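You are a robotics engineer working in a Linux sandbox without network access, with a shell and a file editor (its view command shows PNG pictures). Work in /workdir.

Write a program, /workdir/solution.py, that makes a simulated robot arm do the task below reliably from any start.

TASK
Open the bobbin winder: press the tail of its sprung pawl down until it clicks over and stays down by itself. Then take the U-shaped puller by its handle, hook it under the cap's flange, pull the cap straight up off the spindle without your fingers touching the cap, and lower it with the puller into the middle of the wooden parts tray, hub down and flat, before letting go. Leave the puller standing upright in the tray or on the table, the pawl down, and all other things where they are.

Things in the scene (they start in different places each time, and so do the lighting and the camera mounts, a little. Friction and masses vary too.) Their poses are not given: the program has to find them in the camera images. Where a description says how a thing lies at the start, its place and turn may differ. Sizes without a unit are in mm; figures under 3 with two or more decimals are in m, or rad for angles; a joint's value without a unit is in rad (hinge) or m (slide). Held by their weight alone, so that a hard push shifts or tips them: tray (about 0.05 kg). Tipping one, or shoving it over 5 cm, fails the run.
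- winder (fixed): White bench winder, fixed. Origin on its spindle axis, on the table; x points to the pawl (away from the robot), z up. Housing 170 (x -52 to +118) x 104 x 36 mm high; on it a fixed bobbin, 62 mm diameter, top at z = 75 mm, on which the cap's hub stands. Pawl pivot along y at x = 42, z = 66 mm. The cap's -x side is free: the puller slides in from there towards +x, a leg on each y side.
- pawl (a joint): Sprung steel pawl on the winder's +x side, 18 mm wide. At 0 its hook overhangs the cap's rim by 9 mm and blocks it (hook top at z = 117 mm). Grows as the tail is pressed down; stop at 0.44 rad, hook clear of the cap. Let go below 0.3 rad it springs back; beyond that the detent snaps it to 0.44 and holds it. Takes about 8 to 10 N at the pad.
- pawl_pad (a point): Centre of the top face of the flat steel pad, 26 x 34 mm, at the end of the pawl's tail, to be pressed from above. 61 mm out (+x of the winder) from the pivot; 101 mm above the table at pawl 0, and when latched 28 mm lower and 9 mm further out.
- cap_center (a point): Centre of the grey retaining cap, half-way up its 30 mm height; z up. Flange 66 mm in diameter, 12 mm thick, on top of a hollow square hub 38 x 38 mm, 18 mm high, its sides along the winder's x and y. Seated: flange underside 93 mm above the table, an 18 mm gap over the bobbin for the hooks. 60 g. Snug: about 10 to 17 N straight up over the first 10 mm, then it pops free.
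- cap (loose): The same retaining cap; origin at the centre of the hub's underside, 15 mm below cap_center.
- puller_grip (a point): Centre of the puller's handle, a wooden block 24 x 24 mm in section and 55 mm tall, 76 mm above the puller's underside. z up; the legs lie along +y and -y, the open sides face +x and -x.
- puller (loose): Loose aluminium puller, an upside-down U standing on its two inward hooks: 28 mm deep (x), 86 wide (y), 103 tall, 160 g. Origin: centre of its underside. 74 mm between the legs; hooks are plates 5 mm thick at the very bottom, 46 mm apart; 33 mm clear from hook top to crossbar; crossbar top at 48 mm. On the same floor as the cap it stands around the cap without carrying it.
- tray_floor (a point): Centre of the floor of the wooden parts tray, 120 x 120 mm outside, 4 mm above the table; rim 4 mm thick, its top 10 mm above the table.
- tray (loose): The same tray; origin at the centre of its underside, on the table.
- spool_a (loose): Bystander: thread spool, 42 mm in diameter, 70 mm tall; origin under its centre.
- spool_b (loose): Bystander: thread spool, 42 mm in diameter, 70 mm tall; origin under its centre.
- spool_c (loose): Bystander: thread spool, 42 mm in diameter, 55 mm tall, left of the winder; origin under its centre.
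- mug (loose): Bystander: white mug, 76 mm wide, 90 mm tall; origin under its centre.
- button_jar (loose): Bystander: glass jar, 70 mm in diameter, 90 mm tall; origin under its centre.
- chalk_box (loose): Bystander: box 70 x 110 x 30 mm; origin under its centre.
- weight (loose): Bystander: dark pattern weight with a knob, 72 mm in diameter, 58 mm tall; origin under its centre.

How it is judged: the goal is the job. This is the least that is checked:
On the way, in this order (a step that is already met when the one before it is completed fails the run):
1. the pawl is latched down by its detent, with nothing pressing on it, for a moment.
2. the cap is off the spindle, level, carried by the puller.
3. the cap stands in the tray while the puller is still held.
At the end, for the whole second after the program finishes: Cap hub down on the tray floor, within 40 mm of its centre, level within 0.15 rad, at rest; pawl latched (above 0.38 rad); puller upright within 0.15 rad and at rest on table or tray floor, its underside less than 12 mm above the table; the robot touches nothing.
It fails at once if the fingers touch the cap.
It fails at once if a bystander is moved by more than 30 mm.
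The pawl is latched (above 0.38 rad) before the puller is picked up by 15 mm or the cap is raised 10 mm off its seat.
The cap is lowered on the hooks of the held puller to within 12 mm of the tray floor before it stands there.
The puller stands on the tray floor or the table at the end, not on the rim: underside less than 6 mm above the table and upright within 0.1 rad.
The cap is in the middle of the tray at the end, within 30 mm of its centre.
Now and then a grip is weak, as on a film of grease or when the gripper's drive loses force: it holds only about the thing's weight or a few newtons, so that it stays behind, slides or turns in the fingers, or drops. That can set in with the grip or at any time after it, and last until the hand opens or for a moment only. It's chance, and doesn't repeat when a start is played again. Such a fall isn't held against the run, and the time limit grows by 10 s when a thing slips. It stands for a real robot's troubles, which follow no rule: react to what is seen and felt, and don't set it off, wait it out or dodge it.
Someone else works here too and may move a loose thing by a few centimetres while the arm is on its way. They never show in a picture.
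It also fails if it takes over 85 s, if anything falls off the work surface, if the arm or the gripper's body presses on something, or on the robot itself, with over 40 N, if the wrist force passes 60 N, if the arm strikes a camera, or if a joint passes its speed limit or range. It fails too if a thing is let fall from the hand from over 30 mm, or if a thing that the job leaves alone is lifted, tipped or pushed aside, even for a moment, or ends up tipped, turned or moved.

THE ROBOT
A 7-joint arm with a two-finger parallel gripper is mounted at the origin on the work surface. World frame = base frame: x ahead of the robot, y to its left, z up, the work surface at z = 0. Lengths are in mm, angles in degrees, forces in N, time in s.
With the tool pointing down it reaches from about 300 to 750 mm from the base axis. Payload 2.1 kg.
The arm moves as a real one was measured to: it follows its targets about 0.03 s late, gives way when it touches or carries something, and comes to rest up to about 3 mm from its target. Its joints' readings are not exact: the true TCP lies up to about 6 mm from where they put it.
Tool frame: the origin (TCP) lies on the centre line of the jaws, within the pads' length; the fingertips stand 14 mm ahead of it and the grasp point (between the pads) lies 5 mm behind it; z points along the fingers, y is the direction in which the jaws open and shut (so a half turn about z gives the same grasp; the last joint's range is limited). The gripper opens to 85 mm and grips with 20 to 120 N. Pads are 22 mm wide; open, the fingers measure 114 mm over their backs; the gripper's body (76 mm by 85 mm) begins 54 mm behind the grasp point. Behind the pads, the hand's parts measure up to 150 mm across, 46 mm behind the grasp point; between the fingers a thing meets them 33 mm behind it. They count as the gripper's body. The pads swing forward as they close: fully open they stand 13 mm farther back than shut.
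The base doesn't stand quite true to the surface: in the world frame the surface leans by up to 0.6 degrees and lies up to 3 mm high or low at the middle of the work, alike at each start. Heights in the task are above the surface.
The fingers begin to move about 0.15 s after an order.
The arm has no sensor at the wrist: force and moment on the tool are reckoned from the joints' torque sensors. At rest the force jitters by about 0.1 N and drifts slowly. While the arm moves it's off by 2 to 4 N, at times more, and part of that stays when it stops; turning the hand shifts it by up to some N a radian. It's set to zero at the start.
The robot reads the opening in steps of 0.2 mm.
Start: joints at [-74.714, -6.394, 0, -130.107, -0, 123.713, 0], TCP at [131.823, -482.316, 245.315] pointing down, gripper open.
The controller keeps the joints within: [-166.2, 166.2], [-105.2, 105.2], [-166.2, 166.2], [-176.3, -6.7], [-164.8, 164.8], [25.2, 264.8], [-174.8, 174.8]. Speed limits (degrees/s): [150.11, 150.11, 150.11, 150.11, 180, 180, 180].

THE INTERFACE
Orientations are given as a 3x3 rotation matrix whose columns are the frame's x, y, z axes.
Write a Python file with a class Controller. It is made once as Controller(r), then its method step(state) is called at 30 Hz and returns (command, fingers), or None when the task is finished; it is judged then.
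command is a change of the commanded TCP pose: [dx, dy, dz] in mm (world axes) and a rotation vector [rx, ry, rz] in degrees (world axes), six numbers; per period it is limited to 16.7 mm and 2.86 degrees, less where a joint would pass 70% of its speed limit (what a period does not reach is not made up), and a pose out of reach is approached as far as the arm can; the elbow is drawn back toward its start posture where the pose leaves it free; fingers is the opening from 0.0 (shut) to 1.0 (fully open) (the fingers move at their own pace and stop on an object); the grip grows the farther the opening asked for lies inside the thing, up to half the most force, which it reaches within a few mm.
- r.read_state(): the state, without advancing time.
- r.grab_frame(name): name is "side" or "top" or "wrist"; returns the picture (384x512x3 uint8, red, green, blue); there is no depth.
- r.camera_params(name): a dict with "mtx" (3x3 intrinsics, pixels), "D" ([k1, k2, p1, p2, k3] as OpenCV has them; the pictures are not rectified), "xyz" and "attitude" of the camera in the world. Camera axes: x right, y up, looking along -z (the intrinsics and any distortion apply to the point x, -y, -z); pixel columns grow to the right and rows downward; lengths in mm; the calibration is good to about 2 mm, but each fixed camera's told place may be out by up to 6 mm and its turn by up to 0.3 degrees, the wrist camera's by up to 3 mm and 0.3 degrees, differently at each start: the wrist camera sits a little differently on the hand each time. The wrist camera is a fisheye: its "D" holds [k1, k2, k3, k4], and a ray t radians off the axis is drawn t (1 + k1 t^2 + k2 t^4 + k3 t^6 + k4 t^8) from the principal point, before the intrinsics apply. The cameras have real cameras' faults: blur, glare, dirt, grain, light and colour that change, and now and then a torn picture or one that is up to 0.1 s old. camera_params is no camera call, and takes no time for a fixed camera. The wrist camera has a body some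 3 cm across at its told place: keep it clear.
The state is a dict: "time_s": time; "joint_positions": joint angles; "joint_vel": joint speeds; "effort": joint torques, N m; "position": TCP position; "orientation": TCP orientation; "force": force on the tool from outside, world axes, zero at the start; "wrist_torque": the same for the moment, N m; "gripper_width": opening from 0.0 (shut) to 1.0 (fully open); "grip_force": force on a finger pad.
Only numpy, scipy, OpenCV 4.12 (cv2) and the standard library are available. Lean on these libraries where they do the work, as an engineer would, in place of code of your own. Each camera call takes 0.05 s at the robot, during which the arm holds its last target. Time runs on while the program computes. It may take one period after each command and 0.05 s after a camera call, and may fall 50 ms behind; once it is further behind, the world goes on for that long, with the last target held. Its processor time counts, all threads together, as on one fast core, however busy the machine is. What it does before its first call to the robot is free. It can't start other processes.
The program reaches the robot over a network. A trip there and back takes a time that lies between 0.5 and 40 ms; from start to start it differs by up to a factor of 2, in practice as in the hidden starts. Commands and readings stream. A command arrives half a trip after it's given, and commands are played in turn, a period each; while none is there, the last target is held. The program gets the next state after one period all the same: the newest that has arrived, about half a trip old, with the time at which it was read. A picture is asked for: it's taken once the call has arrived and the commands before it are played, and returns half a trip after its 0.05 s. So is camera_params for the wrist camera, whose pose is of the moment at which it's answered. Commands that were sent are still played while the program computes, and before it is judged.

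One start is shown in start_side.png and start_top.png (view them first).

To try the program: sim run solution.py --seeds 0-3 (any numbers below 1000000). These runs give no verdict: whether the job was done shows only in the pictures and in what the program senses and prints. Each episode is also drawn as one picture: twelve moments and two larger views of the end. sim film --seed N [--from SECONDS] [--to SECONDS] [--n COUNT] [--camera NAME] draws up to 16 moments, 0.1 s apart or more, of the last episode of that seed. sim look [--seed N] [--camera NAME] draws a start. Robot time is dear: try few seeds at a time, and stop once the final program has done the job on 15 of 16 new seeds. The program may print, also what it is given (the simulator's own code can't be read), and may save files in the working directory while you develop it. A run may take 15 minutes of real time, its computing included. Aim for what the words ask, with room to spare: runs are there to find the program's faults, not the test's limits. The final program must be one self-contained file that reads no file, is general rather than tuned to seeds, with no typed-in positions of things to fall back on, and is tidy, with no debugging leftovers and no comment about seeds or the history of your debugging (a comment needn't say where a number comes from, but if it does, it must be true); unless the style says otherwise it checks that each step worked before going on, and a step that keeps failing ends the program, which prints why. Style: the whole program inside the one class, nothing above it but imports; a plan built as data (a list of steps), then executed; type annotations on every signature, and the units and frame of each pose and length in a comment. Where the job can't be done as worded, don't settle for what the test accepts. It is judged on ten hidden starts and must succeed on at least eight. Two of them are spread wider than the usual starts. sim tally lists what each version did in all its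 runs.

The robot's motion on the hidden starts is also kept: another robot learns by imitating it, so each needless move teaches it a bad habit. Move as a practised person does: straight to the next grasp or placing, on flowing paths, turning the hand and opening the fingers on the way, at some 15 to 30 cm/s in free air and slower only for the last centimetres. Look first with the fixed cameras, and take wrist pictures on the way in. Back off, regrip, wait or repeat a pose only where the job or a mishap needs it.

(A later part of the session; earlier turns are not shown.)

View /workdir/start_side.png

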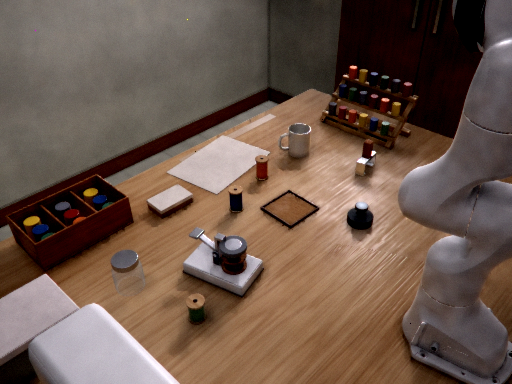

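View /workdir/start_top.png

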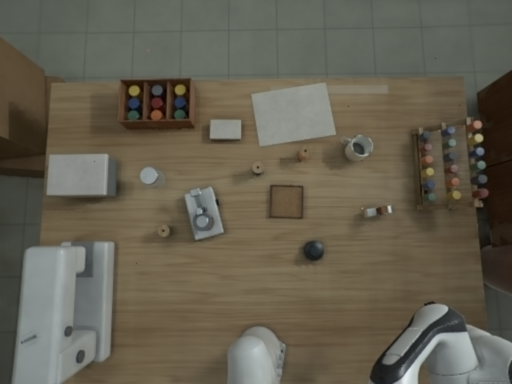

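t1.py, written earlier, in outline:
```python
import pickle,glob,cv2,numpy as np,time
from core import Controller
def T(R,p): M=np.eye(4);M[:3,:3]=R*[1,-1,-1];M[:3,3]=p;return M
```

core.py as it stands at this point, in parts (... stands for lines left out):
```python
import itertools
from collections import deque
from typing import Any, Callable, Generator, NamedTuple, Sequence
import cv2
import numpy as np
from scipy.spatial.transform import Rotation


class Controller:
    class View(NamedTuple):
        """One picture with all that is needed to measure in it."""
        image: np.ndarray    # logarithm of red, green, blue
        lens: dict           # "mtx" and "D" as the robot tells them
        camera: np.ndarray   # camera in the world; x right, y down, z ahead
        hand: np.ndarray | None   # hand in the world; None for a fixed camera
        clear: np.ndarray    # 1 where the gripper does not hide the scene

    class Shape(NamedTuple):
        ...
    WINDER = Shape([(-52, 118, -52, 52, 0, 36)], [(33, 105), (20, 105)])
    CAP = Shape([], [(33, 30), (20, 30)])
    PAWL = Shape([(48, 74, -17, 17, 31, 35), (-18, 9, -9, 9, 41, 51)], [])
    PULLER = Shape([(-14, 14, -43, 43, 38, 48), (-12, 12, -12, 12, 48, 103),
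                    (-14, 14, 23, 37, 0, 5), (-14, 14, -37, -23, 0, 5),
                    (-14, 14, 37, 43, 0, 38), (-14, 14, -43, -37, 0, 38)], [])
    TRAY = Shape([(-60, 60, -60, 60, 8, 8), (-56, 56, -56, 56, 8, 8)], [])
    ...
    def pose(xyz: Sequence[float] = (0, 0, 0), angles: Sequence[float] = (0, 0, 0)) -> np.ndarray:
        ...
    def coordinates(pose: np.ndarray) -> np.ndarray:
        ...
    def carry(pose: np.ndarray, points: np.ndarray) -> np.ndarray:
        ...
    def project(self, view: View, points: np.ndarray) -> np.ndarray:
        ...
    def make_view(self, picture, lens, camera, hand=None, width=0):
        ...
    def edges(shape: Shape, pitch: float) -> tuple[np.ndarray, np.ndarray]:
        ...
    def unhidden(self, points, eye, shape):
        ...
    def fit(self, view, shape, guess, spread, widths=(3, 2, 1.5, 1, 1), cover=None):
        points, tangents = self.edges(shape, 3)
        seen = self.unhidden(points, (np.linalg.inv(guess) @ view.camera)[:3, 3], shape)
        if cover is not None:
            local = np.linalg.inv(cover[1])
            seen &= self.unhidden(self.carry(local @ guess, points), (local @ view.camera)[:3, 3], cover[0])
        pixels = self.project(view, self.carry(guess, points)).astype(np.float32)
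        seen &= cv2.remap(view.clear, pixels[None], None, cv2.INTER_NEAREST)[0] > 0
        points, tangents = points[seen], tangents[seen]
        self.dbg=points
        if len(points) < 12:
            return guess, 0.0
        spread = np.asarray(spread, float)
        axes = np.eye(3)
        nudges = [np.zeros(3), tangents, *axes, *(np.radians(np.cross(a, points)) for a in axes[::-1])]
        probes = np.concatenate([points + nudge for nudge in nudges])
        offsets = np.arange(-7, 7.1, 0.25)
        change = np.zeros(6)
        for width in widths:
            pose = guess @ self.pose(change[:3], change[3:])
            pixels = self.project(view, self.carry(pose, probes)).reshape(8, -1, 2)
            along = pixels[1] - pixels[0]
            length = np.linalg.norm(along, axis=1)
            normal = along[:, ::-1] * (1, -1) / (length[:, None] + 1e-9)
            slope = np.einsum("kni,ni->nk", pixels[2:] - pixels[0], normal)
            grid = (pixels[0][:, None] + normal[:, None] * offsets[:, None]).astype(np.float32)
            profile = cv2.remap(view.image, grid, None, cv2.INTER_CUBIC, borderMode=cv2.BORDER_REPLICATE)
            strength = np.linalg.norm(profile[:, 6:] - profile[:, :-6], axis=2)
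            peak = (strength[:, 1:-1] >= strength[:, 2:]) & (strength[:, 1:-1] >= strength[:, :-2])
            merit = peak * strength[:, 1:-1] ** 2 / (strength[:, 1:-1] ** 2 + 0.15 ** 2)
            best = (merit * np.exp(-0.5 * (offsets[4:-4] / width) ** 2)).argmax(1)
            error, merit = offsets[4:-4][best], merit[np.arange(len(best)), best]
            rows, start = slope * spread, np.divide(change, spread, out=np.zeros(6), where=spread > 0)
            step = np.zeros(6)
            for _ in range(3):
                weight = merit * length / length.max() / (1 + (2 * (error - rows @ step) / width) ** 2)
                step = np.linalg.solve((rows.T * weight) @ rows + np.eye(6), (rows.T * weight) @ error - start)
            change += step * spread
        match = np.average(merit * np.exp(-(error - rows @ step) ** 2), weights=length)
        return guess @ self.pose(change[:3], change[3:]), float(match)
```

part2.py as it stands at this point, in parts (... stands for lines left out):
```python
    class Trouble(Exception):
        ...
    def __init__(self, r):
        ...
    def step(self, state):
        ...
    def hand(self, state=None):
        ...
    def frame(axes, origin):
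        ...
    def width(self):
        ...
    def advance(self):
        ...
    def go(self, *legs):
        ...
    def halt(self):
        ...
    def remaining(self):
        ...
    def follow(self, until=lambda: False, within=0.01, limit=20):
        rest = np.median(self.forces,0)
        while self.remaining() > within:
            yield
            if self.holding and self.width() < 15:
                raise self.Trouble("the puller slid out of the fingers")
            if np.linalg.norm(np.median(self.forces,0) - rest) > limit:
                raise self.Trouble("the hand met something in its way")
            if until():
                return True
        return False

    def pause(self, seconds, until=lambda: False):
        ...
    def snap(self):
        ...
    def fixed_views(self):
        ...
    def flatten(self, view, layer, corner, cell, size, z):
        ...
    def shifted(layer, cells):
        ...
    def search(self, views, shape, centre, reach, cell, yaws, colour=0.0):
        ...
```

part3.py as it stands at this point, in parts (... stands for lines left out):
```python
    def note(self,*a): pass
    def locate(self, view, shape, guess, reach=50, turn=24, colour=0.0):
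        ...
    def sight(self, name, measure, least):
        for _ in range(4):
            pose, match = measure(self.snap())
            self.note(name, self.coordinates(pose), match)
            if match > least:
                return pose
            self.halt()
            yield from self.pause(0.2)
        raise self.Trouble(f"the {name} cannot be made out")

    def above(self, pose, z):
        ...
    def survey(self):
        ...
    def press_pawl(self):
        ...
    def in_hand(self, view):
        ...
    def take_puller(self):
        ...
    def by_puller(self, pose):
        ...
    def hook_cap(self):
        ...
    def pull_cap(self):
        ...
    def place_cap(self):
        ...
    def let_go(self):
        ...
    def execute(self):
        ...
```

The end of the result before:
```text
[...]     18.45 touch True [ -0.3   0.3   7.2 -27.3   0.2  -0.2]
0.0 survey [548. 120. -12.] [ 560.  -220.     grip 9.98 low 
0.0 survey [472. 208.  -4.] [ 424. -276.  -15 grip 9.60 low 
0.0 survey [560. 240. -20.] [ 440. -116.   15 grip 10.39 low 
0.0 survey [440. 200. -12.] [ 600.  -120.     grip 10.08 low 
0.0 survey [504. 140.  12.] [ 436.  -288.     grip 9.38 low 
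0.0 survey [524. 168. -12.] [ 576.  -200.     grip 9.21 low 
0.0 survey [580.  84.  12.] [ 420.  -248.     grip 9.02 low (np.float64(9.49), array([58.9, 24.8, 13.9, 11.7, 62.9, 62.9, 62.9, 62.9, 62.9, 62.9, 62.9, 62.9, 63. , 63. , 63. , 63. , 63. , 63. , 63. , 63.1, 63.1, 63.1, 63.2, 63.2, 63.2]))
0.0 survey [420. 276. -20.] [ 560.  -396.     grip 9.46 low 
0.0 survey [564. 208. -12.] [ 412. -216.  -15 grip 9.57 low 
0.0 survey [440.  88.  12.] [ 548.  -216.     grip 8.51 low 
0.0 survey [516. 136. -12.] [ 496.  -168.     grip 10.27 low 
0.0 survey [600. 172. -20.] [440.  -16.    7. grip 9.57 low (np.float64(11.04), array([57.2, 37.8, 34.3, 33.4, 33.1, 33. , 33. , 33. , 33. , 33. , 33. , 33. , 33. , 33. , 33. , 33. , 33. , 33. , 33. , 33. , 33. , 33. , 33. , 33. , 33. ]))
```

```bash
cd /workdir; cat core.py part2.py part3.py > core2.py; cat > t4.py <<'E'
from t1 import *
import t1,core2,re
c=t1.c=core2.Controller(None)
O=[]
for f in sorted(glob.glob('data/r_*'))[-6:]:
    e=pickle.load(open(f,'rb'))
    for n in e['N']:
        if ' tray [' in n:
            t=float(n.split()[0]);q=[float(x) for x in re.search(r'\[(.*)\]',n)[1].split()]
            _,im,a=min(e['V'],key=lambda v:abs(v[0]-t));v=c.make_view(im,*a)
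            O.append(draw(v,im,c.pose(q[:3],q[3:]),c.edges(c.TRAY,6)[0],4,55))
cv2.imwrite('a.png',np.vstack([np.hstack(O[i*4:i*4+4]) for i in range(3)]))
E
python3 t4.py
```

View /workdir/a.png

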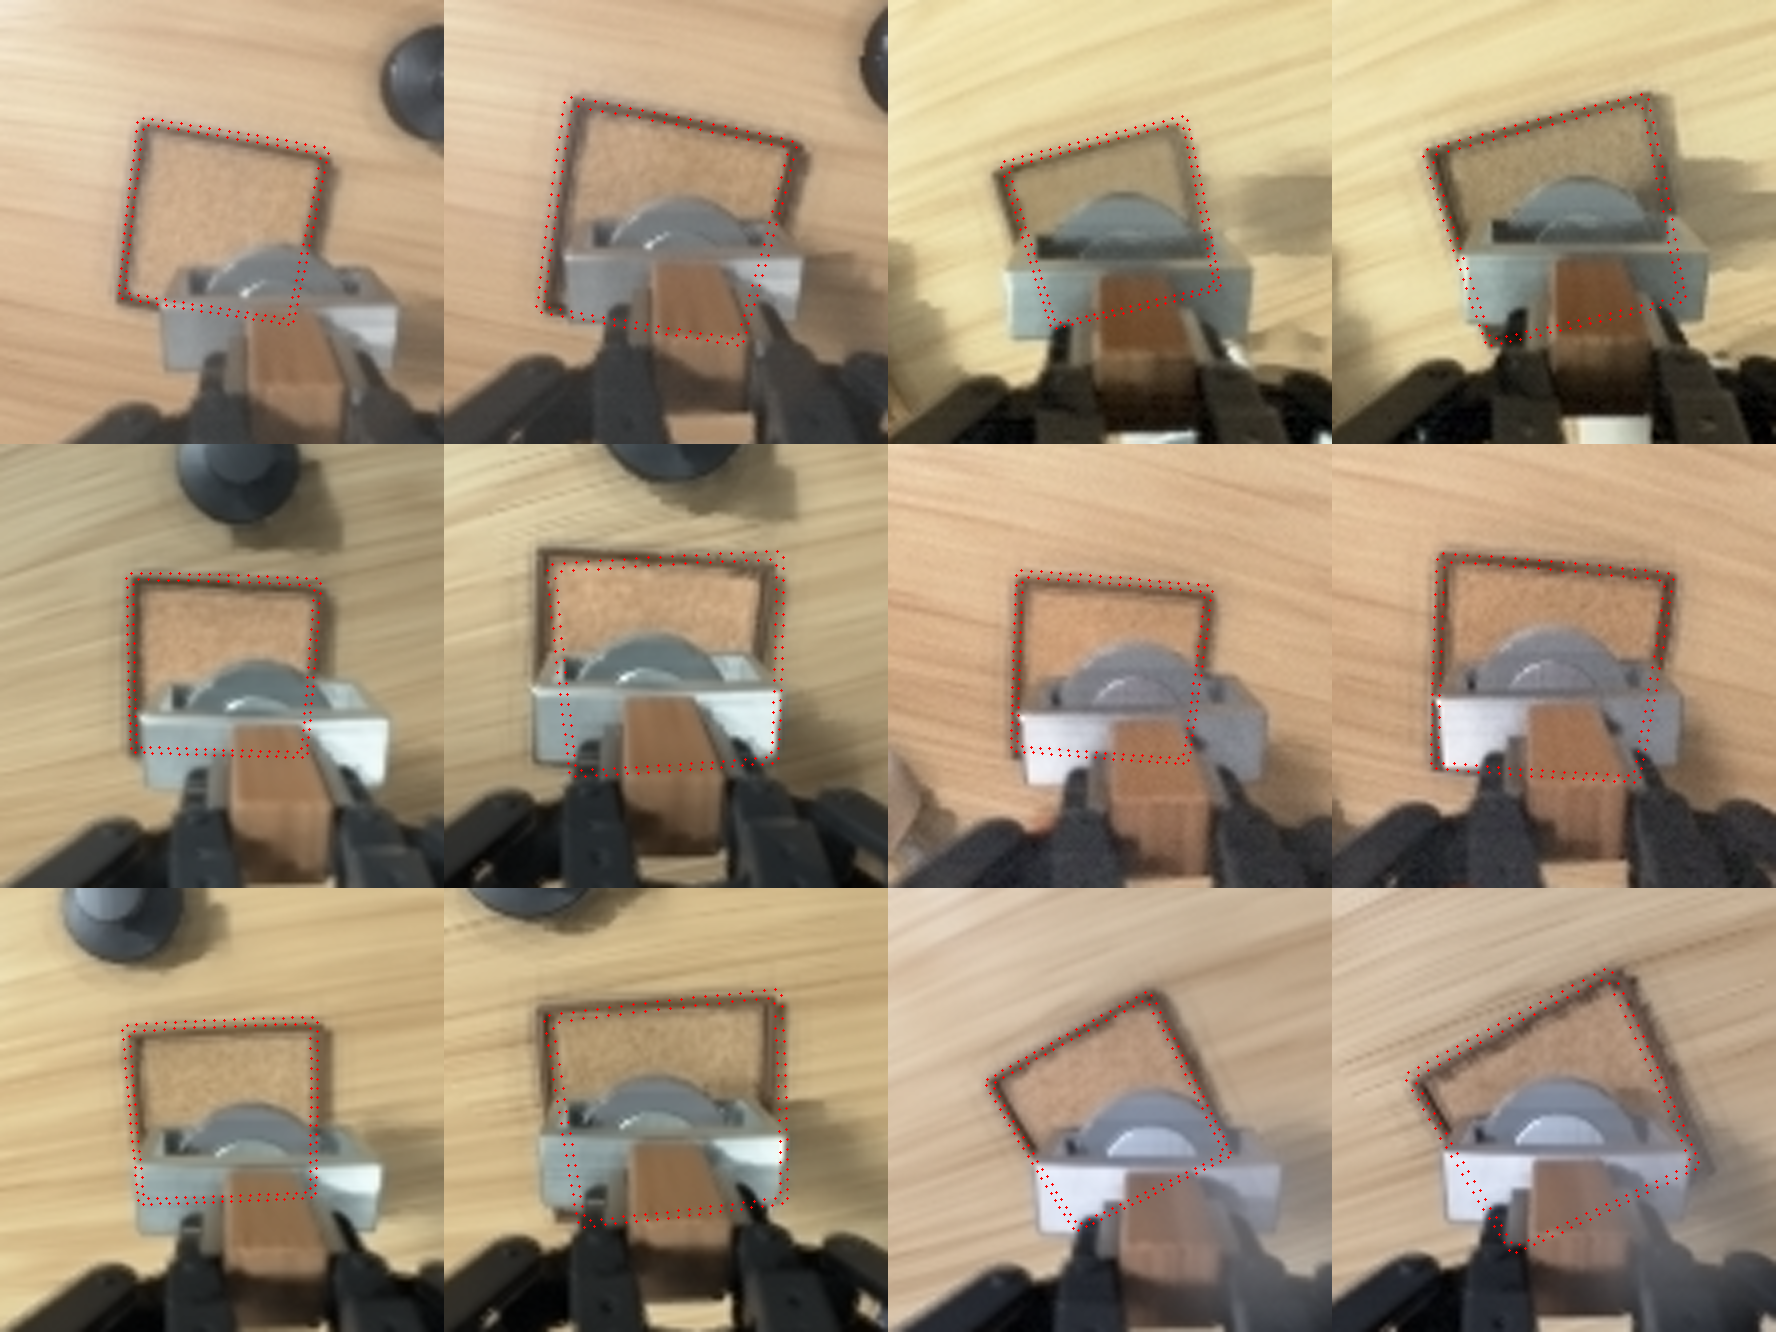

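```bash
cd /workdir; cat > solution.py <<'E'
import itertools
from collections import Counter, deque
from typing import Any, Callable, Generator, NamedTuple, Sequence

import cv2
import numpy as np
from scipy.spatial.transform import Rotation


class Controller:
    """Latches the winder's pawl, pulls the cap with the puller and sets both in the tray.

    Lengths are in mm, angles in degrees, forces in N, times in s and speeds in mm/s.
    A pose is a 4x4 matrix; its coordinates are x, y, z, yaw, pitch, roll.
    The things' own frames are those of the task. The hand frame is the tool frame with
    y and z reversed, so a hand that points down has z up, like the puller it holds.

    The fixed cameras find the things roughly and the wrist camera measures them. It measures
    both the winder and the held puller, so its mounting error cancels between the two.
    """

    Task = Generator[None, None, Any]  # work that yields once per control period

    class Trouble(Exception):
        """A step did not work; the message says why."""

    class Step(NamedTuple):
        """One entry of the plan."""
        name: str
        action: Callable  # does the step and checks it, raising Trouble
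        remedy: Callable  # runs after Trouble; returns the step to resume at, None for the same

    class View(NamedTuple):
        """One picture with all that is needed to measure in it."""
        image: np.ndarray        # logarithm of red, green and blue
        lens: dict               # "mtx" and "D" as the robot tells them
        camera: np.ndarray       # camera pose (x right, y down, z ahead), world frame, mm
        hand: np.ndarray | None  # hand pose, world frame, mm; None for a fixed camera
        clear: np.ndarray        # per pixel: 1 where nothing is known to be in the way

    class Shape(NamedTuple):
        """The lines by which a thing is recognised; its own frame, mm."""
        boxes: Sequence = ()  # each x0, x1, y0, y1, z0, z1
        rings: Sequence = ()  # each radius, z: a level disc about the z axis
        dark: bool = False    # the lines are dark stripes, not steps in colour

    WINDER = Shape([(-52, 118, -52, 52, 0, 36)], [(33, 105), (20, 105)])
    PAWL = Shape([(48, 74, -17, 17, 31, 35), (-18, 9, -9, 9, 41, 51)])  # origin at the pivot
    CAP = Shape(rings=[(33, 30), (20, 30)])
    TRAY = Shape([(-58, 58, -58, 58, 6, 6)], dark=True)
    PULLER = Shape([(-12, 12, -12, 12, 48, 103), (-14, 14, -43, 43, 38, 48),  # handle, crossbar
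                    (-14, 14, 37, 43, 0, 38), (-14, 14, -43, -37, 0, 38),     # legs
                    (-14, 14, 23, 37, 0, 5), (-14, 14, -37, -23, 0, 5)])      # hooks

    WORK_CENTRE = (510, 0, 0)  # middle of the table area within reach; world frame, mm
    WORK_REACH = (290, 540)    # half-sizes of that area along world x and y, mm
    PIVOT = (42, 0, 66)        # the pawl's pivot; winder frame, mm
    SEAT = (0, 0, 75)          # the seated cap's origin, on the bobbin; winder frame, mm
    PAD_NEAR = (105, 0, 122)   # TCP, shut fingers just over the raised pad; winder frame, mm
    PAD_DOWN = (114, 0, 93)    # TCP, pad past the detent, just short of its stop; winder frame, mm
    GRIP = (0, 0, 76)          # TCP on the handle; puller frame, mm
    HOOK_ENTRY = (-68, 0, 6.5)  # puller's origin before it slides in; cap frame, mm
    HOOK_HOME = (0, 0, 6.5)    # puller's origin with its hooks mid-way in the gap; cap frame, mm
    ON_HOOKS = (0, 0, -13)     # the carried cap's origin; puller frame, mm
    HOVER_Z = 165              # empty hand's TCP clear of all things; world z, mm
    CARRY_Z = 102              # puller's underside clear of the bystanders; world z, mm
    CLEAR_Z = 136              # puller's underside with the cap clear of the pawl; world z, mm

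    PERIOD = 1 / 30            # s
    SMOOTHING = 16             # periods: one swing of the arm's ringing, which the mean cancels
    FREE_SPEED = 270           # mm/s
    TURN_SPEED = 60            # degrees/s
    STROKE = 85                # the fingers' full opening, mm
    OPENING = 58               # opening around the handle, mm
    FIRM = 45                  # least pad force of a sound grip, N
    SEEN = 0.35                # least match (0 to 1) at which a fitted shape counts as seen
    TRIES = 4                  # failures of one step that end the program

    def __init__(self, r: Any) -> None:
        self.robot = r
        self.state: dict = {}
        self.forces: deque = deque(maxlen=3)  # latest tool forces; world axes, N
        self.grips: deque = deque(maxlen=4)   # latest pad forces, N
        self.opening: float = self.STROKE     # opening asked of the fingers, mm

        # Motion. All are hand coordinates in the world frame, mm and degrees.
        self.route: deque = deque()                       # goals ahead, each with its speed
        self.trail: deque = deque(maxlen=self.SMOOTHING)  # latest points along the route
        self.aims: deque = deque(maxlen=3)                # latest means of the trail
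        self.trim = np.zeros(6)                           # makes up for the arm's give
        self.sent = np.zeros(6)                           # the target the robot has
        self.trimming = False

        self.lens: dict = {}                  # the wrist camera's intrinsics
        self.mount = np.eye(4)                # wrist camera pose; hand frame, mm
        self.winder = self.tray = np.eye(4)   # poses; world frame, mm
        self.puller = self.cap = np.eye(4)    # poses where they stand or last stood; world frame, mm
        self.gripped = self.held = np.eye(4)  # puller pose when gripped and now; hand frame, mm
        self.holding = False

        self.plan = [
            self.Step("find the things", self.survey, self.rise),
            self.Step("latch the pawl", self.latch_pawl, self.rise),
            self.Step("reach the puller", self.reach_puller, self.find_again),
            self.Step("grip the puller", self.grip_puller, self.find_again),
            self.Step("bring the puller", self.bring_puller, self.regrip),
            self.Step("hook the cap", self.hook_cap, self.back_out),
            self.Step("pull the cap", self.pull_cap, self.regrip),
            self.Step("place the cap", self.place_cap, self.lift_off_tray),
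            self.Step("let go", self.let_go, self.find_again),
        ]
        self.program = self.execute()

    def step(self, state: dict) -> tuple[np.ndarray, float] | None:
        """Run the plan for one period."""
        self.state = state
        self.forces.append(state["force"])
        self.grips.append(state["grip_force"])
        if not self.trail:
            self.sent = self.coordinates(self.hand())
            self.trail.extend([self.sent] * self.trail.maxlen)
            self.aims.extend([self.sent] * self.aims.maxlen)
        try:
            next(self.program)
        except StopIteration:
            return None
        return self.advance(), self.opening / self.STROKE

    def execute(self) -> Task:
        """Work through the plan; after a failed step run its remedy and resume where that says."""
        names = [step.name for step in self.plan]
        failures: Counter = Counter()
        index, mending = 0, False
        while index < len(self.plan):
            step = self.plan[index]
            try:
                if mending:
                    index, mending = names.index((yield from step.remedy()) or step.name), False
                else:
                    yield from step.action()
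                    index += 1
            except self.Trouble as trouble:
                failures[step.name] += 1
                mending, self.trimming = True, False
                print(f"{self.state['time_s']:.1f} s, {step.name}: {trouble}")
                if failures[step.name] == self.TRIES:
                    print(f"Giving up: '{step.name}' failed {self.TRIES} times.")
                    return
        print("Done: the pawl is latched, and the cap and the puller stand in the tray.")

    # ------------------------------------------------------------------ steps

    def survey(self) -> Task:
        """Find the winder, the tray and the puller with the fixed cameras."""
        self.lens = self.robot.camera_params("wrist")
        self.mount = np.linalg.inv(self.hand()) @ self.frame(self.lens["attitude"], self.lens["xyz"])
        views = self.fixed_views()
        self.winder = self.find(views, "winder", self.WINDER, np.arange(-60, 61, 8), 0.25)
        self.tray = self.find(views, "tray", self.TRAY, np.arange(-45, 45, 7.5), 0.35)
        self.puller = self.find(views, "puller", self.PULLER, np.arange(-90, 90, 12), 0.5, colour=3)
        yield

    def latch_pawl(self) -> Task:
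        """Press the pad past the detent with shut fingers, and see that the pawl stays down."""
        self.opening = 0
        self.go((self.level(self.winder @ self.pose(self.PAD_NEAR), self.HOVER_Z), self.FREE_SPEED))
        yield from self.follow(within=8)
        self.winder = yield from self.sight("winder", lambda v: self.locate(v, self.WINDER, self.winder))
        self.go((self.winder @ self.pose(self.PAD_NEAR), 110), (self.winder @ self.pose(self.PAD_DOWN), 45))
        yield from self.follow(within=0.5, limit=22)
        self.winder = yield from self.sight(
            "winder", lambda v: self.fit(v, self.WINDER, self.winder, (5, 5, 5, 3, 0, 0)))
        self.cap = self.winder @ self.pose(self.SEAT)

        pressed = self.hand()  # world frame, mm
        self.go((self.level(pressed, self.HOVER_Z), 170))
        yield from self.follow(until=lambda: self.hand()[2, 3] > pressed[2, 3] + 14, limit=30)
        view = self.snap()
        matches = [self.fit(view, self.PAWL, self.winder @ self.pose(self.PIVOT, (0, angle, 0)),
                            (1, 1, 2, 0, 0, 0))[1] for angle in (25.2, 12, 6, 0)]
        if np.argmax(matches) > 0:
            raise self.Trouble("the pawl sprang back")

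    def reach_puller(self) -> Task:
        """Bring the open fingers down around the handle, following the puller if it was moved."""
        self.opening = self.OPENING
        self.go((self.level(self.pose_at(self.aims[-1]), self.HOVER_Z), 170),
                (self.puller @ self.pose((0, 0, self.HOVER_Z)), self.FREE_SPEED), onward=True)
        yield from self.follow(within=8)
        for height in (138, self.GRIP[2]):  # TCP: tips over the handle, then on it; puller z, mm
            self.puller = yield from self.sight("puller", self.locate_puller)
            over = self.puller @ self.pose((0, 0, 132))  # hand pose, tips over the handle; world, mm
            if height == self.GRIP[2] and self.apart(self.hand(), over) > 14:
                self.halt()
                self.go((over, 120))
                yield from self.follow(within=3)
            self.go((over, 110), (self.puller @ self.pose(self.GRIP), 110), onward=True)
            yield from self.follow(until=lambda: self.hand()[2, 3] < self.puller[2, 3] + height + 6, limit=10)

    def grip_puller(self) -> Task:
        """Close on the handle and measure how the puller sits in the hand."""
        self.go((self.puller @ self.pose(self.GRIP), 110))
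        yield from self.follow(within=2, limit=10)
        self.opening = 0
        yield from self.pause(1.2, until=lambda: min(self.grips) > self.FIRM or self.width() < 15)
        if not 20 < self.width() < 27:
            raise self.Trouble("the fingers did not close on the handle")
        x, _, z = (np.linalg.inv(self.hand()) @ self.puller)[:3, 3]  # puller's origin; hand frame, mm
        self.gripped = self.held = self.pose((x, 0, z))
        self.gripped = self.held = yield from self.sight("held puller", self.in_hand)
        self.puller = self.level(self.hand() @ self.held)
        self.holding = True

    def bring_puller(self) -> Task:
        """Lift the puller, see that it comes along, and carry it round to the cap's free side."""
        if self.straddles():
            return
        side = np.sign((np.linalg.inv(self.cap) @ self.puller)[1, 3])
        corner = self.cap @ self.pose((-80, 60 * side, 0))  # clear of the winder; cap frame, mm
        self.go((self.holder(self.level(self.puller, self.CARRY_Z)), 180),
                (self.holder(self.level(corner, self.CARRY_Z)), self.FREE_SPEED))
        start = self.hand()  # world frame, mm
        yield from self.follow(until=lambda: self.hand()[2, 3] > start[2, 3] + 10, firm=True)
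        self.held = yield from self.sight("held puller", self.in_hand)
        if self.slipped():
            self.halt()
            raise self.Trouble("the puller stays behind")
        yield from self.follow(until=lambda: self.apart(self.hand(), start) > 5 or not self.route, firm=True)
        yield from self.follow(until=lambda: not self.route)

    def hook_cap(self) -> Task:
        """Slide the hooks in under the flange, and see that the cap is between the legs."""
        entry = self.cap @ self.pose(self.HOOK_ENTRY)  # puller pose; world frame, mm
        legs = []
        if not self.straddles():
            self.go((self.holder(entry), 130))
            yield from self.follow(within=14)
            self.held = yield from self.sight("held puller", self.in_hand)
            legs = [(self.holder(entry), 90)]
        self.go(*legs, (self.holder(self.cap @ self.pose(self.HOOK_HOME)), 65))
        self.trimming = True
        yield from self.follow(within=0.7, limit=9)
        self.trimming = False
        self.held = yield from self.sight("held puller", self.in_hand)
        x, y, z = (np.linalg.inv(self.cap) @ self.hand() @ self.held)[:3, 3]  # puller; cap frame, mm
        if abs(x) > 8 or abs(y) > 6 or not -4 < z < 14:
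            raise self.Trouble("the hooks are not under the flange")
        self.puller = self.cap

    def pull_cap(self) -> Task:
        """Pull straight up, slowly while the cap is snug, and see that it rides on the hooks."""
        free = self.cap @ self.pose((0, 0, 34))  # puller pose, cap past its snug fit; cap frame, mm
        self.go((self.holder(free), 40), (self.holder(self.level(self.cap, self.CLEAR_Z)), 110))
        yield from self.follow(until=lambda: (self.hand() @ self.held)[2, 3] > free[2, 3], limit=32, firm=True)
        self.held = yield from self.sight("cap on the hooks", self.cap_on_hooks, patience=0)
        if self.slipped():
            self.halt()
            raise self.Trouble("the puller slid in the fingers")
        yield from self.follow(until=lambda: not self.route, limit=32, firm=True)

    def place_cap(self) -> Task:
        """Carry the cap over the tray and lower it until the puller stands on the floor beside it."""
        yaw = self.coordinates(self.cap)[3]

        def over_tray(height: float) -> np.ndarray:
            """Hand pose (world frame, mm) with the puller's underside at this tray z, mm."""
            return self.holder(self.pose(self.tray[:3, 3] + (0, 0, height), (yaw, 0, 0)))

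        self.go((over_tray(self.CARRY_Z + 10), 250), (over_tray(45), 130))
        yield from self.follow(within=12)
        self.held = yield from self.sight("cap on the hooks", self.cap_on_hooks)
        self.tray = yield from self.sight("tray", self.locate_tray)
        self.go((over_tray(22), 70), (over_tray(-6), 28))
        yield from self.follow(within=26)
        yield from self.touch_down()
        if (self.hand() @ self.held)[2, 3] > self.tray[2, 3] + 12:
            raise self.Trouble("the puller came to rest above the tray's floor")
        self.puller = self.cap = self.level(self.hand() @ self.held)

    def let_go(self) -> Task:
        """Open, rise clear of the handle, and see that both stand in the middle of the tray."""
        yield from self.release()
        self.go((self.puller @ self.pose((0, 0, 140)), 150))  # TCP clear of the handle; puller frame, mm
        yield from self.follow(within=0.5)
        self.puller = yield from self.sight("puller", self.locate_puller)
        self.cap = yield from self.sight("cap", lambda v: self.fit_cap(v, self.puller, self.puller))
        if self.apart(self.cap, self.tray) > 22:
            raise self.Trouble("the cap is not in the middle of the tray")

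    # --------------------------------------------------------------- remedies

    def rise(self) -> Task:
        """Take the empty hand straight up, clear of everything."""
        here = self.pose_at(self.aims[-1])  # world frame, mm
        self.go((self.level(here, max(here[2, 3], self.HOVER_Z)), 150))
        yield from self.follow(within=5, limit=35)
        yield from self.pause(0.1)

    def regrip(self) -> Task:
        """Stand the puller down on its last safe place and open, to grip it afresh."""
        if not self.holding:
            return (yield from self.find_again())
        nominal = self.puller @ np.linalg.inv(self.gripped)  # hand pose with no slip; world frame, mm
        if self.apart(self.hand() @ self.held, self.puller) > 25:
            self.go((self.holder(self.level(self.hand() @ self.held, self.CLEAR_Z)), 150),
                    (self.holder(self.level(self.puller, self.CLEAR_Z)), self.FREE_SPEED), onward=True)
            yield from self.follow(until=lambda: not self.route)
        if (self.hand() @ self.held)[2, 3] > self.puller[2, 3] + 30:
            self.go((self.holder(self.puller @ self.pose((0, 0, 20))), 110))  # puller frame, mm
            yield from self.follow(within=15)
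        standing = self.holder(self.puller)  # hand pose; world frame, mm
        standing[2, 3] = nominal[2, 3] - 2
        self.go((standing, 40))
        yield from self.touch_down()
        yield from self.release()
        self.puller = yield from self.sight(
            "puller", lambda v: self.fit(v, self.PULLER, self.puller, (5, 4, 2, 4, 0, 0)))
        return "grip the puller"

    def back_out(self) -> Task:
        """Draw the puller back from the cap for another try, with a new grip if it sits badly."""
        if self.holding:
            entry = self.holder(self.cap @ self.pose(self.HOOK_ENTRY))  # hand pose; world frame, mm
            entry[2, 3] = self.aims[-1][2]
            self.go((entry, 80))
            yield from self.follow(within=1)
            self.held = yield from self.sight("held puller", self.in_hand)
            if not self.straddles() and not self.slipped(25, 15):
                return None
        return (yield from self.regrip())

    def lift_off_tray(self) -> Task:
        """Raise the cap again for another try at the tray."""
        if not self.holding:
            return (yield from self.find_again())
        self.go((self.holder(self.level(self.hand() @ self.held, self.CARRY_Z + 10)), 120))
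        yield from self.follow(within=1)
        if self.cap_on_hooks(self.snap())[1] < self.SEEN:
            self.go((self.holder(self.level(self.tray, self.CARRY_Z)), 120))
            self.puller = self.pose(self.tray[:3, 3] + (0, 0, 4), self.coordinates(self.cap)[3:])
            yield from self.regrip()
            return (yield from self.find_again())
        return None

    def find_again(self) -> Task:
        """With the hand empty and raised, look where the puller and the cap stand now."""
        self.holding, self.opening = False, self.OPENING
        yield from self.pause(0.4)
        yield from self.rise()
        return "reach the puller"

    # ----------------------------------------------------------------- motion

    def go(self, *legs: tuple[np.ndarray, float], onward: bool = False) -> None:
        """Set the route: hand poses (world frame, mm), each with the speed towards it.

        With onward, a first pose that the route has already passed in height is left out.
        """
        self.route = deque((self.coordinates(pose), speed) for pose, speed in legs)
        if onward:
            first, lead = self.route[0][0][2], self.trail[-1][2]  # world z, mm
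            if (lead - first) * (self.aims[-1][2] - first) < 0:
                self.route.popleft()

    def halt(self) -> None:
        """Stop at once."""
        self.route.clear()
        self.trail.extend([self.aims[-1]] * self.trail.maxlen)

    def advance(self) -> np.ndarray:
        """Move one period along the route, smoothed; return the command (world axes, mm, degrees)."""
        lead, time_left = self.trail[-1], self.PERIOD
        while self.route and time_left > 0:
            goal, speed = self.route[0]
            need = max(np.linalg.norm(goal[:3] - lead[:3]) / speed,
                       np.linalg.norm(goal[3:] - lead[3:]) / self.TURN_SPEED)
            lead = self.route.popleft()[0] if need <= time_left else lead + (goal - lead) * time_left / need
            time_left -= need
        self.trail.append(lead)
        if self.trimming:  # only across the path: along it, the error is mostly lag
            error, heading = self.aims[1] - self.coordinates(self.hand()), self.aims[-1] - self.aims[0]
            error -= heading * (error @ heading) / (heading @ heading + 0.5)
            self.trim = np.clip(self.trim + 0.08 * error, -4, 4)
        self.aims.append(np.mean(self.trail, axis=0))
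        last, self.sent = self.sent, self.aims[-1] + self.trim
        turn = Rotation.from_matrix(self.pose_at(self.sent)[:3, :3] @ self.pose_at(last)[:3, :3].T)
        return np.r_[self.sent[:3] - last[:3], turn.as_rotvec(degrees=True)]

    def follow(self, until: Callable[[], bool] = lambda: False, within: float = 0.01,
               limit: float = 15, firm: bool = False) -> Task:
        """Follow the route to within so many mm of its end, or until the condition holds.

        Trouble: the tool force changes by over limit (N), the puller is lost or, with firm,
        the grip on it weakens.
        """
        rest = self.force()
        while np.linalg.norm((self.route[-1][0] if self.route else self.trail[-1]) - self.aims[-1]) > within:
            yield
            if self.holding and self.width() < 18:
                self.holding = False
                self.route.clear()
                if self.apart(self.pose_at(self.trail[-1]), self.pose_at(self.aims[-1])) < 30:
                    self.halt()
                raise self.Trouble("the puller slid out of the fingers")
            if firm and max(self.grips) < self.FIRM:
                self.halt()
                raise self.Trouble("the grip has gone weak")
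            if np.linalg.norm(self.force() - rest) > limit:
                self.halt()
                raise self.Trouble("something is in the way")
            if until():
                return

    def pause(self, seconds: float, until: Callable[[], bool] = lambda: False) -> Task:
        """Let this much time pass, or less if the condition comes to hold."""
        for _ in range(round(seconds / self.PERIOD)):
            if until():
                return
            yield

    def touch_down(self) -> Task:
        """Follow the route downward and stop when the load is felt to stand."""
        lightest = self.force()[2]  # N, world z
        yield from self.follow(until=lambda: self.force()[2] > lightest + 4.5, limit=30)
        self.halt()

    def release(self) -> Task:
        """Open the fingers until they are clear of the handle."""
        self.holding, self.opening = False, self.OPENING
        yield from self.pause(1, until=lambda: self.width() > 34)

    # ---------------------------------------------------------------- sensing

    def hand(self) -> np.ndarray:
        """The hand's pose; world frame, mm."""
        return self.frame(self.state["orientation"], self.state["position"])

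    def width(self) -> float:
        """The fingers' opening, mm."""
        return self.STROKE * self.state["gripper_width"]

    def force(self) -> np.ndarray:
        """The force on the tool without single spikes; world axes, N."""
        return np.median(self.forces, axis=0)

    def holder(self, puller: np.ndarray) -> np.ndarray:
        """The hand pose that puts the held puller at this pose; both world frame, mm."""
        return puller @ np.linalg.inv(self.held)

    def slipped(self, slide: float = 5, turn: float = 6) -> bool:
        """Whether the puller has moved in the hand by over slide (mm) or turn (degrees)."""
        change = self.coordinates(self.held) - self.coordinates(self.gripped)
        return abs(change[2]) > slide or abs(change[4]) > turn

    def straddles(self) -> bool:
        """Whether the puller's standing place is around the cap."""
        x, y, z = (np.linalg.inv(self.cap) @ self.puller)[:3, 3]  # cap frame, mm
        return abs(x) < 40 and abs(y) < 12 and abs(z) < 20

    def fixed_views(self) -> list[View]:
        """A picture from the top camera and one from the side camera."""
        views = []
        for name in ("top", "side"):
            lens = self.robot.camera_params(name)
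            camera = self.frame(lens["attitude"], lens["xyz"])  # world frame, mm
            views.append(self.make_view(self.robot.grab_frame(name), lens, camera, None))
        return views

    def snap(self) -> View:
        """A wrist picture, with the hand's pose at its exposure and the gripper masked out."""
        before, picture, after = self.state, self.robot.grab_frame("wrist"), self.robot.read_state()
        share = np.clip(1 - 0.045 / max(after["time_s"] - before["time_s"], 1e-3), 0, 1)
        ends = [self.coordinates(self.frame(s["orientation"], s["position"])) for s in (before, after)]
        hand = self.pose_at((1 - share) * ends[0] + share * ends[1])  # world frame, mm
        view = self.make_view(picture, self.lens, hand @ self.mount, hand)
        half = self.width() / 2
        boxes = [(-8, 40, -45, 45, 55, 110)]  # the gripper as the camera sees it; hand frame, mm
        for side in (1, -1):
            boxes += [(-11, 11, side * (half + 1), side * (half + 7), -13, 25),
                      (-11, 11, side * (half + 2), side * (half + 24), 14, 32),
                      (-14, 14, side * (half + 2), side * 62, 38, 70)]
        return self.masked(view, hand, boxes)

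    def sight(self, name: str, measure: Callable[[View], tuple[np.ndarray, float]], patience: int = 2) -> Task:
        """Return the pose that measure finds in a wrist picture; stop and retake a doubtful one."""
        for retake in range(patience + 1):
            if retake:
                yield from self.pause(0.3)
            pose, match = measure(self.snap())
            if match > self.SEEN:
                return pose
            self.halt()
        raise self.Trouble(f"the {name} cannot be made out")

    def find(self, views: list[View], name: str, shape: Shape, yaws: np.ndarray, least: float,
             colour: float = 0) -> np.ndarray:
        """The pose (world frame, mm) of a thing anywhere within reach, scoring at least least."""
        pose, score = self.search(views, shape, self.WORK_CENTRE, self.WORK_REACH, 4, yaws, colour)
        if score < least:
            raise self.Trouble(f"the {name} is not in the fixed cameras' pictures")
        return pose

    def locate(self, view: View, shape: Shape, guess: np.ndarray,
               colour: float = 0) -> tuple[np.ndarray, float]:
        """Pose and match of an upright thing some centimetres from the guess; world frame, mm."""
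        yaws = self.coordinates(guess)[3] + np.arange(-24, 25, 8)
        rough, _ = self.search([view], shape, guess[:3, 3], (120, 120), 3, yaws, colour)
        return self.fit(view, shape, rough, (5, 5, 3, 4, 0, 0))

    def locate_puller(self, view: View) -> tuple[np.ndarray, float]:
        """Pose (world frame, mm) and match of the puller, at its known place or near it."""
        known = self.fit(view, self.PULLER, self.puller, (4, 4, 3, 4, 0, 0))
        if known[1] > 0.55:
            return known
        return max(known, self.locate(view, self.PULLER, self.puller, colour=1), key=lambda found: found[1])

    def locate_tray(self, view: View) -> tuple[np.ndarray, float]:
        """Pose (world frame, mm) and match of the tray, seen past the puller and the cap."""
        load = [*self.PULLER.boxes, (-35, 35, -35, 35, 5, 17)]  # with the flange; puller frame, mm
        return self.locate(self.masked(view, view.hand @ self.held, load), self.TRAY, self.tray)

    def in_hand(self, view: View) -> tuple[np.ndarray, float]:
        """Pose (hand frame, mm) and match of the held puller, which may have slid or turned."""
        def fitted(start: np.ndarray) -> tuple[np.ndarray, float]:
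            pose, match = self.fit(view, self.PULLER, view.hand @ start, (2, 2, 3, 1, 2, 0))
            return np.linalg.inv(view.hand) @ pose, match

        best = fitted(self.held if self.slipped() else self.gripped)
        starts = [(-9, 0), (-18, 0)]  # slide along hand z (mm) and turn about hand y (degrees)
        if best[1] < 0.45:
            starts += [(-27, 0), *itertools.product((0, -12), (-20, -10, 10, 20))]
        for slide, turn in starts:
            other = fitted(self.pose(angles=(0, turn, 0)) @ self.pose((0, 0, slide)) @ self.gripped)
            if other[1] > best[1] + 0.04:
                best = other
        return best

    def fit_cap(self, view: View, guess: np.ndarray, puller: np.ndarray) -> tuple[np.ndarray, float]:
        """Pose and match of the cap near the guess, seen past the puller; all world frame, mm."""
        view = self.masked(view, puller, self.PULLER.boxes[:4])
        return max((self.fit(view, self.CAP, guess @ self.pose((x, 0, 0)), (3, 2, 1, 0, 0, 0))
                    for x in (0, -7, 7)), key=lambda found: found[1])

    def cap_on_hooks(self, view: View) -> tuple[np.ndarray, float]:
        """Pose (hand frame, mm) of the held puller, and how well it and a cap on it match."""
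        held, match = self.in_hand(view)
        puller = view.hand @ held  # world frame, mm
        return held, min(match, self.fit_cap(view, puller @ self.pose(self.ON_HOOKS), puller)[1])

    # ----------------------------------------------------------------- vision

    def make_view(self, picture: np.ndarray, lens: dict, camera: np.ndarray, hand: np.ndarray | None) -> View:
        """A view of a picture; camera and hand poses in the world frame, mm."""
        clear = np.ones(picture.shape[:2], np.float32)
        return self.View(cv2.log(picture.astype(np.float32) + 12), lens, camera, hand, clear)

    def project(self, view: View, points: np.ndarray) -> np.ndarray:
        """The pixels of points (world frame, mm)."""
        rays = self.moved(np.linalg.inv(view.camera), points)  # camera frame, mm
        mtx, distortion = view.lens["mtx"], view.lens["D"]
        if view.hand is None:
            return cv2.projectPoints(rays, np.zeros(3), np.zeros(3), mtx, distortion)[0][:, 0]
        return cv2.fisheye.distortPoints((rays[:, :2] / np.maximum(rays[:, 2:], 1))[None], mtx, distortion)[0]

    def masked(self, view: View, pose: np.ndarray, boxes: Sequence) -> View:
        """The view with boxes (mm, in the frame whose world pose is given) masked out."""
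        clear = view.clear.copy()
        for box in boxes:
            corners = np.array(list(itertools.product(box[0:2], box[2:4], box[4:6])), float)
            pixels = np.rint(self.project(view, self.moved(pose, corners))).astype(np.int32)
            cv2.fillConvexPoly(clear, cv2.convexHull(pixels), 0)
        return view._replace(clear=clear)

    def flatten(self, view: View, layer: np.ndarray, corner: np.ndarray, cell: float,
                size: tuple[int, int]) -> np.ndarray:
        """A picture layer as a map of the level plane through corner (world frame, mm).

        Columns run along world x and rows along world y, cell mm apart.
        """
        plane = np.array([[cell, 0, corner[0]], [0, cell, corner[1]], [0, 0, corner[2]], [0, 0, 1]])
        to_plane = np.linalg.inv((np.linalg.inv(view.camera) @ plane)[:3])
        rectify = cv2.initUndistortRectifyMap if view.hand is None else cv2.fisheye.initUndistortRectifyMap
        maps = rectify(view.lens["mtx"], view.lens["D"], np.eye(3), to_plane, size, cv2.CV_32FC1)
        return cv2.remap(layer, *maps, cv2.INTER_LINEAR, borderMode=cv2.BORDER_REPLICATE)

    @staticmethod
    def line_field(flat: np.ndarray, dark: bool) -> np.ndarray:
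        """Per cell a complex number: size 0 to 1 for how clear a line is, angle twice its normal's."""
        if dark:
            grey = cv2.GaussianBlur(flat[..., 1], (0, 0), 1)
            xx, yy, xy = (cv2.Sobel(grey, -1, *order, scale=1 / 4) for order in ((2, 0), (0, 2), (1, 1)))
            bend = xx - yy + 2j * xy
            return bend / (abs(bend) + 0.04) * (xx + yy > 0)
        slope = cv2.Sobel(flat, -1, 1, 0, scale=1 / 8) + 1j * cv2.Sobel(flat, -1, 0, 1, scale=1 / 8)
        channels = np.ones(3, np.float32)
        return slope ** 2 @ channels / (abs(slope) ** 2 @ channels + 0.06 ** 2)

    @staticmethod
    def crossbar_cue(bar: np.ndarray, handle: np.ndarray, axis: complex) -> np.ndarray:
        """Per cell, how much bluer than the wood around them both ends of a crossbar there are.

        bar and handle map blueness at those parts' heights; axis is 1 mm of puller x, in cells.
        """
        ends = []
        for side in (1j, -1j):
            spots = axis * np.array([31 * side, 31 * side + 25, 31 * side - 25, 55 * side])  # puller x + iy, mm
            end, *around = (cv2.warpAffine(bar, np.array([[1, 0, -spot.real], [0, 1, -spot.imag]]),
                                           bar.shape[::-1], borderMode=cv2.BORDER_REPLICATE) for spot in spots)
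            around.append(handle)
            ends.append(end - (np.max(around, axis=0) + np.mean(around, axis=0)) / 2)
        return np.minimum(*ends)

    def search(self, views: list[View], shape: Shape, centre: Sequence[float], reach: Sequence[float],
               cell: float, yaws: np.ndarray, colour: float = 0) -> tuple[np.ndarray, float]:
        """Best upright pose (world frame, mm) and score of a shape, by its level top lines.

        Tries the yaws on a grid of cell mm within reach (mm along world x and y) of centre
        (world frame, mm). colour weighs the puller's crossbar cue, taken from the first view.
        """
        corner = np.subtract(centre, (*reach, 0))  # world frame, mm
        size = (int(2 * reach[0] / cell) + 1, int(2 * reach[1] / cell) + 1)

        def flat(view: View, layer: np.ndarray, height: float) -> np.ndarray:
            return self.flatten(view, layer, corner + (0, 0, height), cell, size)

        tops = list({box[5] for box in shape.boxes} | {z for _, z in shape.rings})  # thing's z, mm
        points, tangents = self.lines(shape, cell)
        keep = np.isin(points[:, 2], tops) & (tangents[:, 2] == 0) & self.visible(shape, points, (0, 0, 1e5))
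        points, tangents = points[keep], tangents[keep]
        fields = {z: np.mean([flat(view, view.clear, z) * self.line_field(flat(view, view.image, z), shape.dark)
                              for view in views], axis=0) for z in np.unique(points[:, 2])}
        if colour:
            blue = views[0].image[..., 2] - views[0].image[..., 0]
            blue[views[0].clear == 0] = np.median(flat(views[0], blue, 0))
            bar, handle = (cv2.GaussianBlur(flat(views[0], blue, z), (0, 0), 3.5 / cell) for z in (48, 85))

        half = int(np.hypot(*points[:, :2].T).max() / cell) + 2
        scores = np.zeros((len(yaws), *size[::-1]), np.float32)
        for score, turn in zip(scores, np.exp(1j * np.radians(yaws))):
            spots = np.rint(points[:, :2] @ (1, 1j) * turn / cell) + half * (1 + 1j)
            normals = -(tangents[:, :2] @ (1, 1j) * turn) ** 2 / len(points)
            for z, field in fields.items():
                kernel, at = np.zeros((2 * half + 1, 2 * half + 1), np.complex64), points[:, 2] == z
                kernel[spots.imag[at].astype(int), spots.real[at].astype(int)] = normals[at]
                for part in (np.real, np.imag):
                    score += cv2.filter2D(part(field), -1, part(kernel), borderType=cv2.BORDER_CONSTANT)
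            if colour:
                score += colour * self.crossbar_cue(bar, handle, turn / cell)
        best, row, column = np.unravel_index(scores.argmax(), scores.shape)
        return self.pose(corner + (cell * column, cell * row, 0), (yaws[best], 0, 0)), float(scores.max())

    def fit(self, view: View, shape: Shape, guess: np.ndarray,
            spread: Sequence[float]) -> tuple[np.ndarray, float]:
        """Refine a pose (world frame, mm) onto the picture's lines; return it with a match, 0 to 1.

        spread says how far each coordinate may be off (thing's frame, mm and degrees; 0 fixes it).
        """
        points, tangents = self.lines(shape, 3)
        pixels = self.project(view, self.moved(guess, points)).astype(np.float32)
        keep = cv2.remap(view.clear, pixels[None], None, cv2.INTER_NEAREST)[0] > 0
        keep &= self.visible(shape, points, (np.linalg.inv(guess) @ view.camera)[:3, 3])
        if keep.sum() < 12:
            return guess, 0.0
        points, tangents = points[keep], tangents[keep]
        turns = [np.radians(np.cross(axis, points)) for axis in np.eye(3)[::-1]]
        probes = np.concatenate([points + nudge for nudge in (0, tangents, *np.eye(3), *turns)])
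        change = np.zeros(6)  # in units of spread
        for width in (3, 2, 1.5, 1, 1):  # pixels
            pose = guess @ self.pose_at(change * spread)
            pixels = self.project(view, self.moved(pose, probes)).reshape(8, -1, 2)
            along = pixels[1] - pixels[0]
            length = np.linalg.norm(along, axis=1) + 1e-9
            normals = along[:, ::-1] * (1, -1) / length[:, None]
            rows = np.einsum("kni,ni->nk", pixels[2:] - pixels[0], normals) * spread
            error, merit = self.nearest_lines(view, pixels[0], normals, width, shape.dark)
            update = np.zeros(6)
            for _ in range(3):
                weight = merit * length / length.max() / (1 + (2 * (error - rows @ update) / width) ** 2)
                update = np.linalg.solve((rows.T * weight) @ rows + np.eye(6), (rows.T * weight) @ error - change)
            change += update
        match = np.average(merit * np.exp(-(error - rows @ update) ** 2), weights=length)
        return guess @ self.pose_at(change * spread), float(match)

    @staticmethod
    def nearest_lines(view: View, pixels: np.ndarray, normals: np.ndarray, width: float,
                      dark: bool) -> tuple[np.ndarray, np.ndarray]:
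        """Distance (pixels) along each normal to a line within about width, and its clarity, 0 to 1."""
        offsets = np.arange(-9, 9.1, 0.25)
        grid = (pixels[:, None] + normals[:, None] * offsets[:, None]).astype(np.float32)
        profile = cv2.remap(view.image, grid, None, cv2.INTER_CUBIC, borderMode=cv2.BORDER_REPLICATE)
        if dark:
            grey = cv2.blur(profile[..., 1], (7, 1))
            strength = np.maximum((grey[:, 22:] + grey[:, :-22]) / 2 - grey[:, 11:-11], 0)
        else:
            strength = np.linalg.norm(profile[:, 14:-8] - profile[:, 8:-14], axis=2)
        offsets, inner = offsets[12:-12], strength[:, 1:-1]
        peak = (inner >= strength[:, 2:]) & (inner >= strength[:, :-2])
        merit = peak * inner ** 2 / (inner ** 2 + 0.15 ** 2)
        best = (merit * np.exp(-0.5 * (offsets / width) ** 2)).argmax(axis=1)
        return offsets[best], merit[np.arange(len(best)), best]

    # --------------------------------------------------------------- geometry

    @staticmethod
    def lines(shape: Shape, pitch: float) -> tuple[np.ndarray, np.ndarray]:
        """Points about pitch mm apart on a shape's lines, and their tangents; thing's frame, mm."""
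        points, tangents = [], []
        for box in shape.boxes:
            spans = np.reshape(box, (3, 2)).astype(float)
            for axis, (low, high) in enumerate(spans):
                levels = [np.unique(span) for span in spans]
                levels[axis] = np.linspace(low, high, 2 * int((high - low) / pitch) + 1)[1::2]
                points += itertools.product(*levels)
                tangents += [np.eye(3)[axis]] * (len(points) - len(tangents))
        for radius, z in shape.rings:
            for angle in np.linspace(0, 2 * np.pi, int(2 * np.pi * radius / pitch), endpoint=False):
                points.append((radius * np.cos(angle), radius * np.sin(angle), z))
                tangents.append((-np.sin(angle), np.cos(angle), 0))
        return np.array(points), np.array(tangents)

    @staticmethod
    def visible(shape: Shape, points: np.ndarray, eye: Sequence[float]) -> np.ndarray:
        """Which points the shape itself does not hide from the eye; all in the thing's frame, mm."""
        rays = eye - points
        rays = rays / np.linalg.norm(rays, axis=1, keepdims=True) + 1e-9
        seen = np.ones(len(points), bool)
        for box in shape.boxes:
            reach = (np.reshape(box, (3, 2)).T[:, None] - points) / rays
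            seen &= reach.max(axis=0).min(axis=1) < np.maximum(reach.min(axis=0).max(axis=1), 0) + 0.3
        for radius, z in shape.rings:
            crossing = points + rays * ((z - points[:, 2]) / rays[:, 2])[:, None]
            seen &= (points[:, 2] >= z) | (np.hypot(*crossing[:, :2].T) > radius)
        return seen

    @staticmethod
    def pose(xyz: Sequence[float] = (0, 0, 0), angles: Sequence[float] = (0, 0, 0)) -> np.ndarray:
        """The pose with this origin (mm) and yaw, pitch, roll (degrees), in the caller's frame."""
        matrix = np.eye(4)
        matrix[:3, :3], matrix[:3, 3] = Rotation.from_euler("ZYX", angles, degrees=True).as_matrix(), xyz
        return matrix

    def pose_at(self, coordinates: np.ndarray) -> np.ndarray:
        """The pose with these six coordinates (mm, degrees), in the same frame."""
        return self.pose(coordinates[:3], coordinates[3:])

    @staticmethod
    def coordinates(pose: np.ndarray) -> np.ndarray:
        """The six coordinates (mm, degrees) of a pose, in the same frame."""
        return np.r_[pose[:3, 3], Rotation.from_matrix(pose[:3, :3]).as_euler("ZYX", degrees=True)]

    @staticmethod
    def frame(axes: np.ndarray, origin: np.ndarray) -> np.ndarray:
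        """The pose (world frame, mm) of a tool or camera frame with its y and z axes reversed."""
        matrix = np.eye(4)
        matrix[:3, :3], matrix[:3, 3] = axes * (1, -1, -1), origin
        return matrix

    def level(self, pose: np.ndarray, z: float | None = None) -> np.ndarray:
        """The pose made upright and, if z is given, put at that height; world frame, mm."""
        x, y, own_z, yaw, _, _ = self.coordinates(pose)
        return self.pose((x, y, own_z if z is None else z), (yaw, 0, 0))

    @staticmethod
    def moved(pose: np.ndarray, points: np.ndarray) -> np.ndarray:
        """Points (mm) in a pose's own frame, brought into the frame in which the pose is given."""
        return points @ pose[:3, :3].T + pose[:3, 3]

    @staticmethod
    def apart(first: np.ndarray, second: np.ndarray) -> float:
        """The level distance (mm) between two poses in the world frame."""
        return float(np.linalg.norm(first[:2, 3] - second[:2, 3]))
E
cat > t5.py <<'E'
from t1 import *
import t1,solution,re,c as C
c=t1.c=solution.Controller(None)
def view(im,a,w):
    class R:
        def grab_frame(s,n): return im
        def read_state(s): return c.state
    c.robot=R();H=a[2];c.state=dict(time_s=0,orientation=H[:3,:3]*[1,-1,-1],position=H[:3,3],gripper_width=w/85);c.lens=a[0];c.mount=np.linalg.inv(H)@a[1];return c.snap()
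def notes(e,key):
    for n in e['N']:
        if key in n:
            t=float(n.split()[0]);q=[float(x) for x in re.search(r'\[(.*)\]',n)[1].split()]
            _,im,a=min(e['V'],key=lambda v:abs(v[0]-t));yield view(im,a,a[3]),np.array(q),im
if __name__=='__main__':
  for d in C.D:
    V=[c.make_view(d[n][0],d[n+'_p'],T(d[n+'_p']['attitude'],d[n+'_p']['xyz']),None) for n in('top','side')]
    P,s=c.search(V,c.TRAY,c.WORK_CENTRE,c.WORK_REACH,4,np.arange(-45,45,7.5))
    V2=[c.masked(v,P,[(-70,70,-70,70,0,10)]) for v in V];print(c.coordinates(P)[[0,1,3]],round(s,2),round(c.search(V2,c.TRAY,c.WORK_CENTRE,c.WORK_REACH,4,np.arange(-45,45,7.5))[1],2),end=' | ')
  print()
  for f in sorted(glob.glob('data/r_*'))[-12:]:
    e=pickle.load(open(f,'rb'));c.held=c.gripped=c.pose_at(list(notes(e,'held puller'))[0][1])
    for v,q,im in notes(e,' tray ['):
        c.tray=c.pose((q[0]+10,q[1]-10,0),q[3:]);t=time.time();P,m=c.locate_tray(v);h,m2=c.cap_on_hooks(v);print(c.coordinates(P)[:4],round(m,2),'cap',round(m2,2),round(time.time()-t,2),end=' ')
    W=list(notes(e,' winder ['));c.winder=c.pose_at(W[1][1])
    for v in W[0][0],W[1][0]: print([round(c.fit(v,c.PAWL,c.winder@c.pose(c.PIVOT,(0,a,0)),(1,1,2,0,0,0))[1],2) for a in(25.2,12,6,0)],end=' ')
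    print('nocap',[round(c.cap_on_hooks(v)[1],2) for v,_,_ in notes(e,'held puller')])
E
python3 t5.py
```

```text
Traceback (most recent call last):
  File "/workdir/t5.py", line 17, in <module>
    P,s=c.search(V,c.TRAY,c.WORK_CENTRE,c.WORK_REACH,4,np.arange(-45,45,7.5))
        ~~~~~~~~^^^^^^^^^^^^^^^^^^^^^^^^^^^^^^^^^^^^^^^^^^^^^^^^^^^^^^^^^^^^^
  File "/workdir/solution.py", line 623, in search
    def flat(view: View, layer: np.ndarray, height: float) -> np.ndarray:
                   ^^^^
NameError: name 'View' is not defined. Did you mean: 'self.View'?
```

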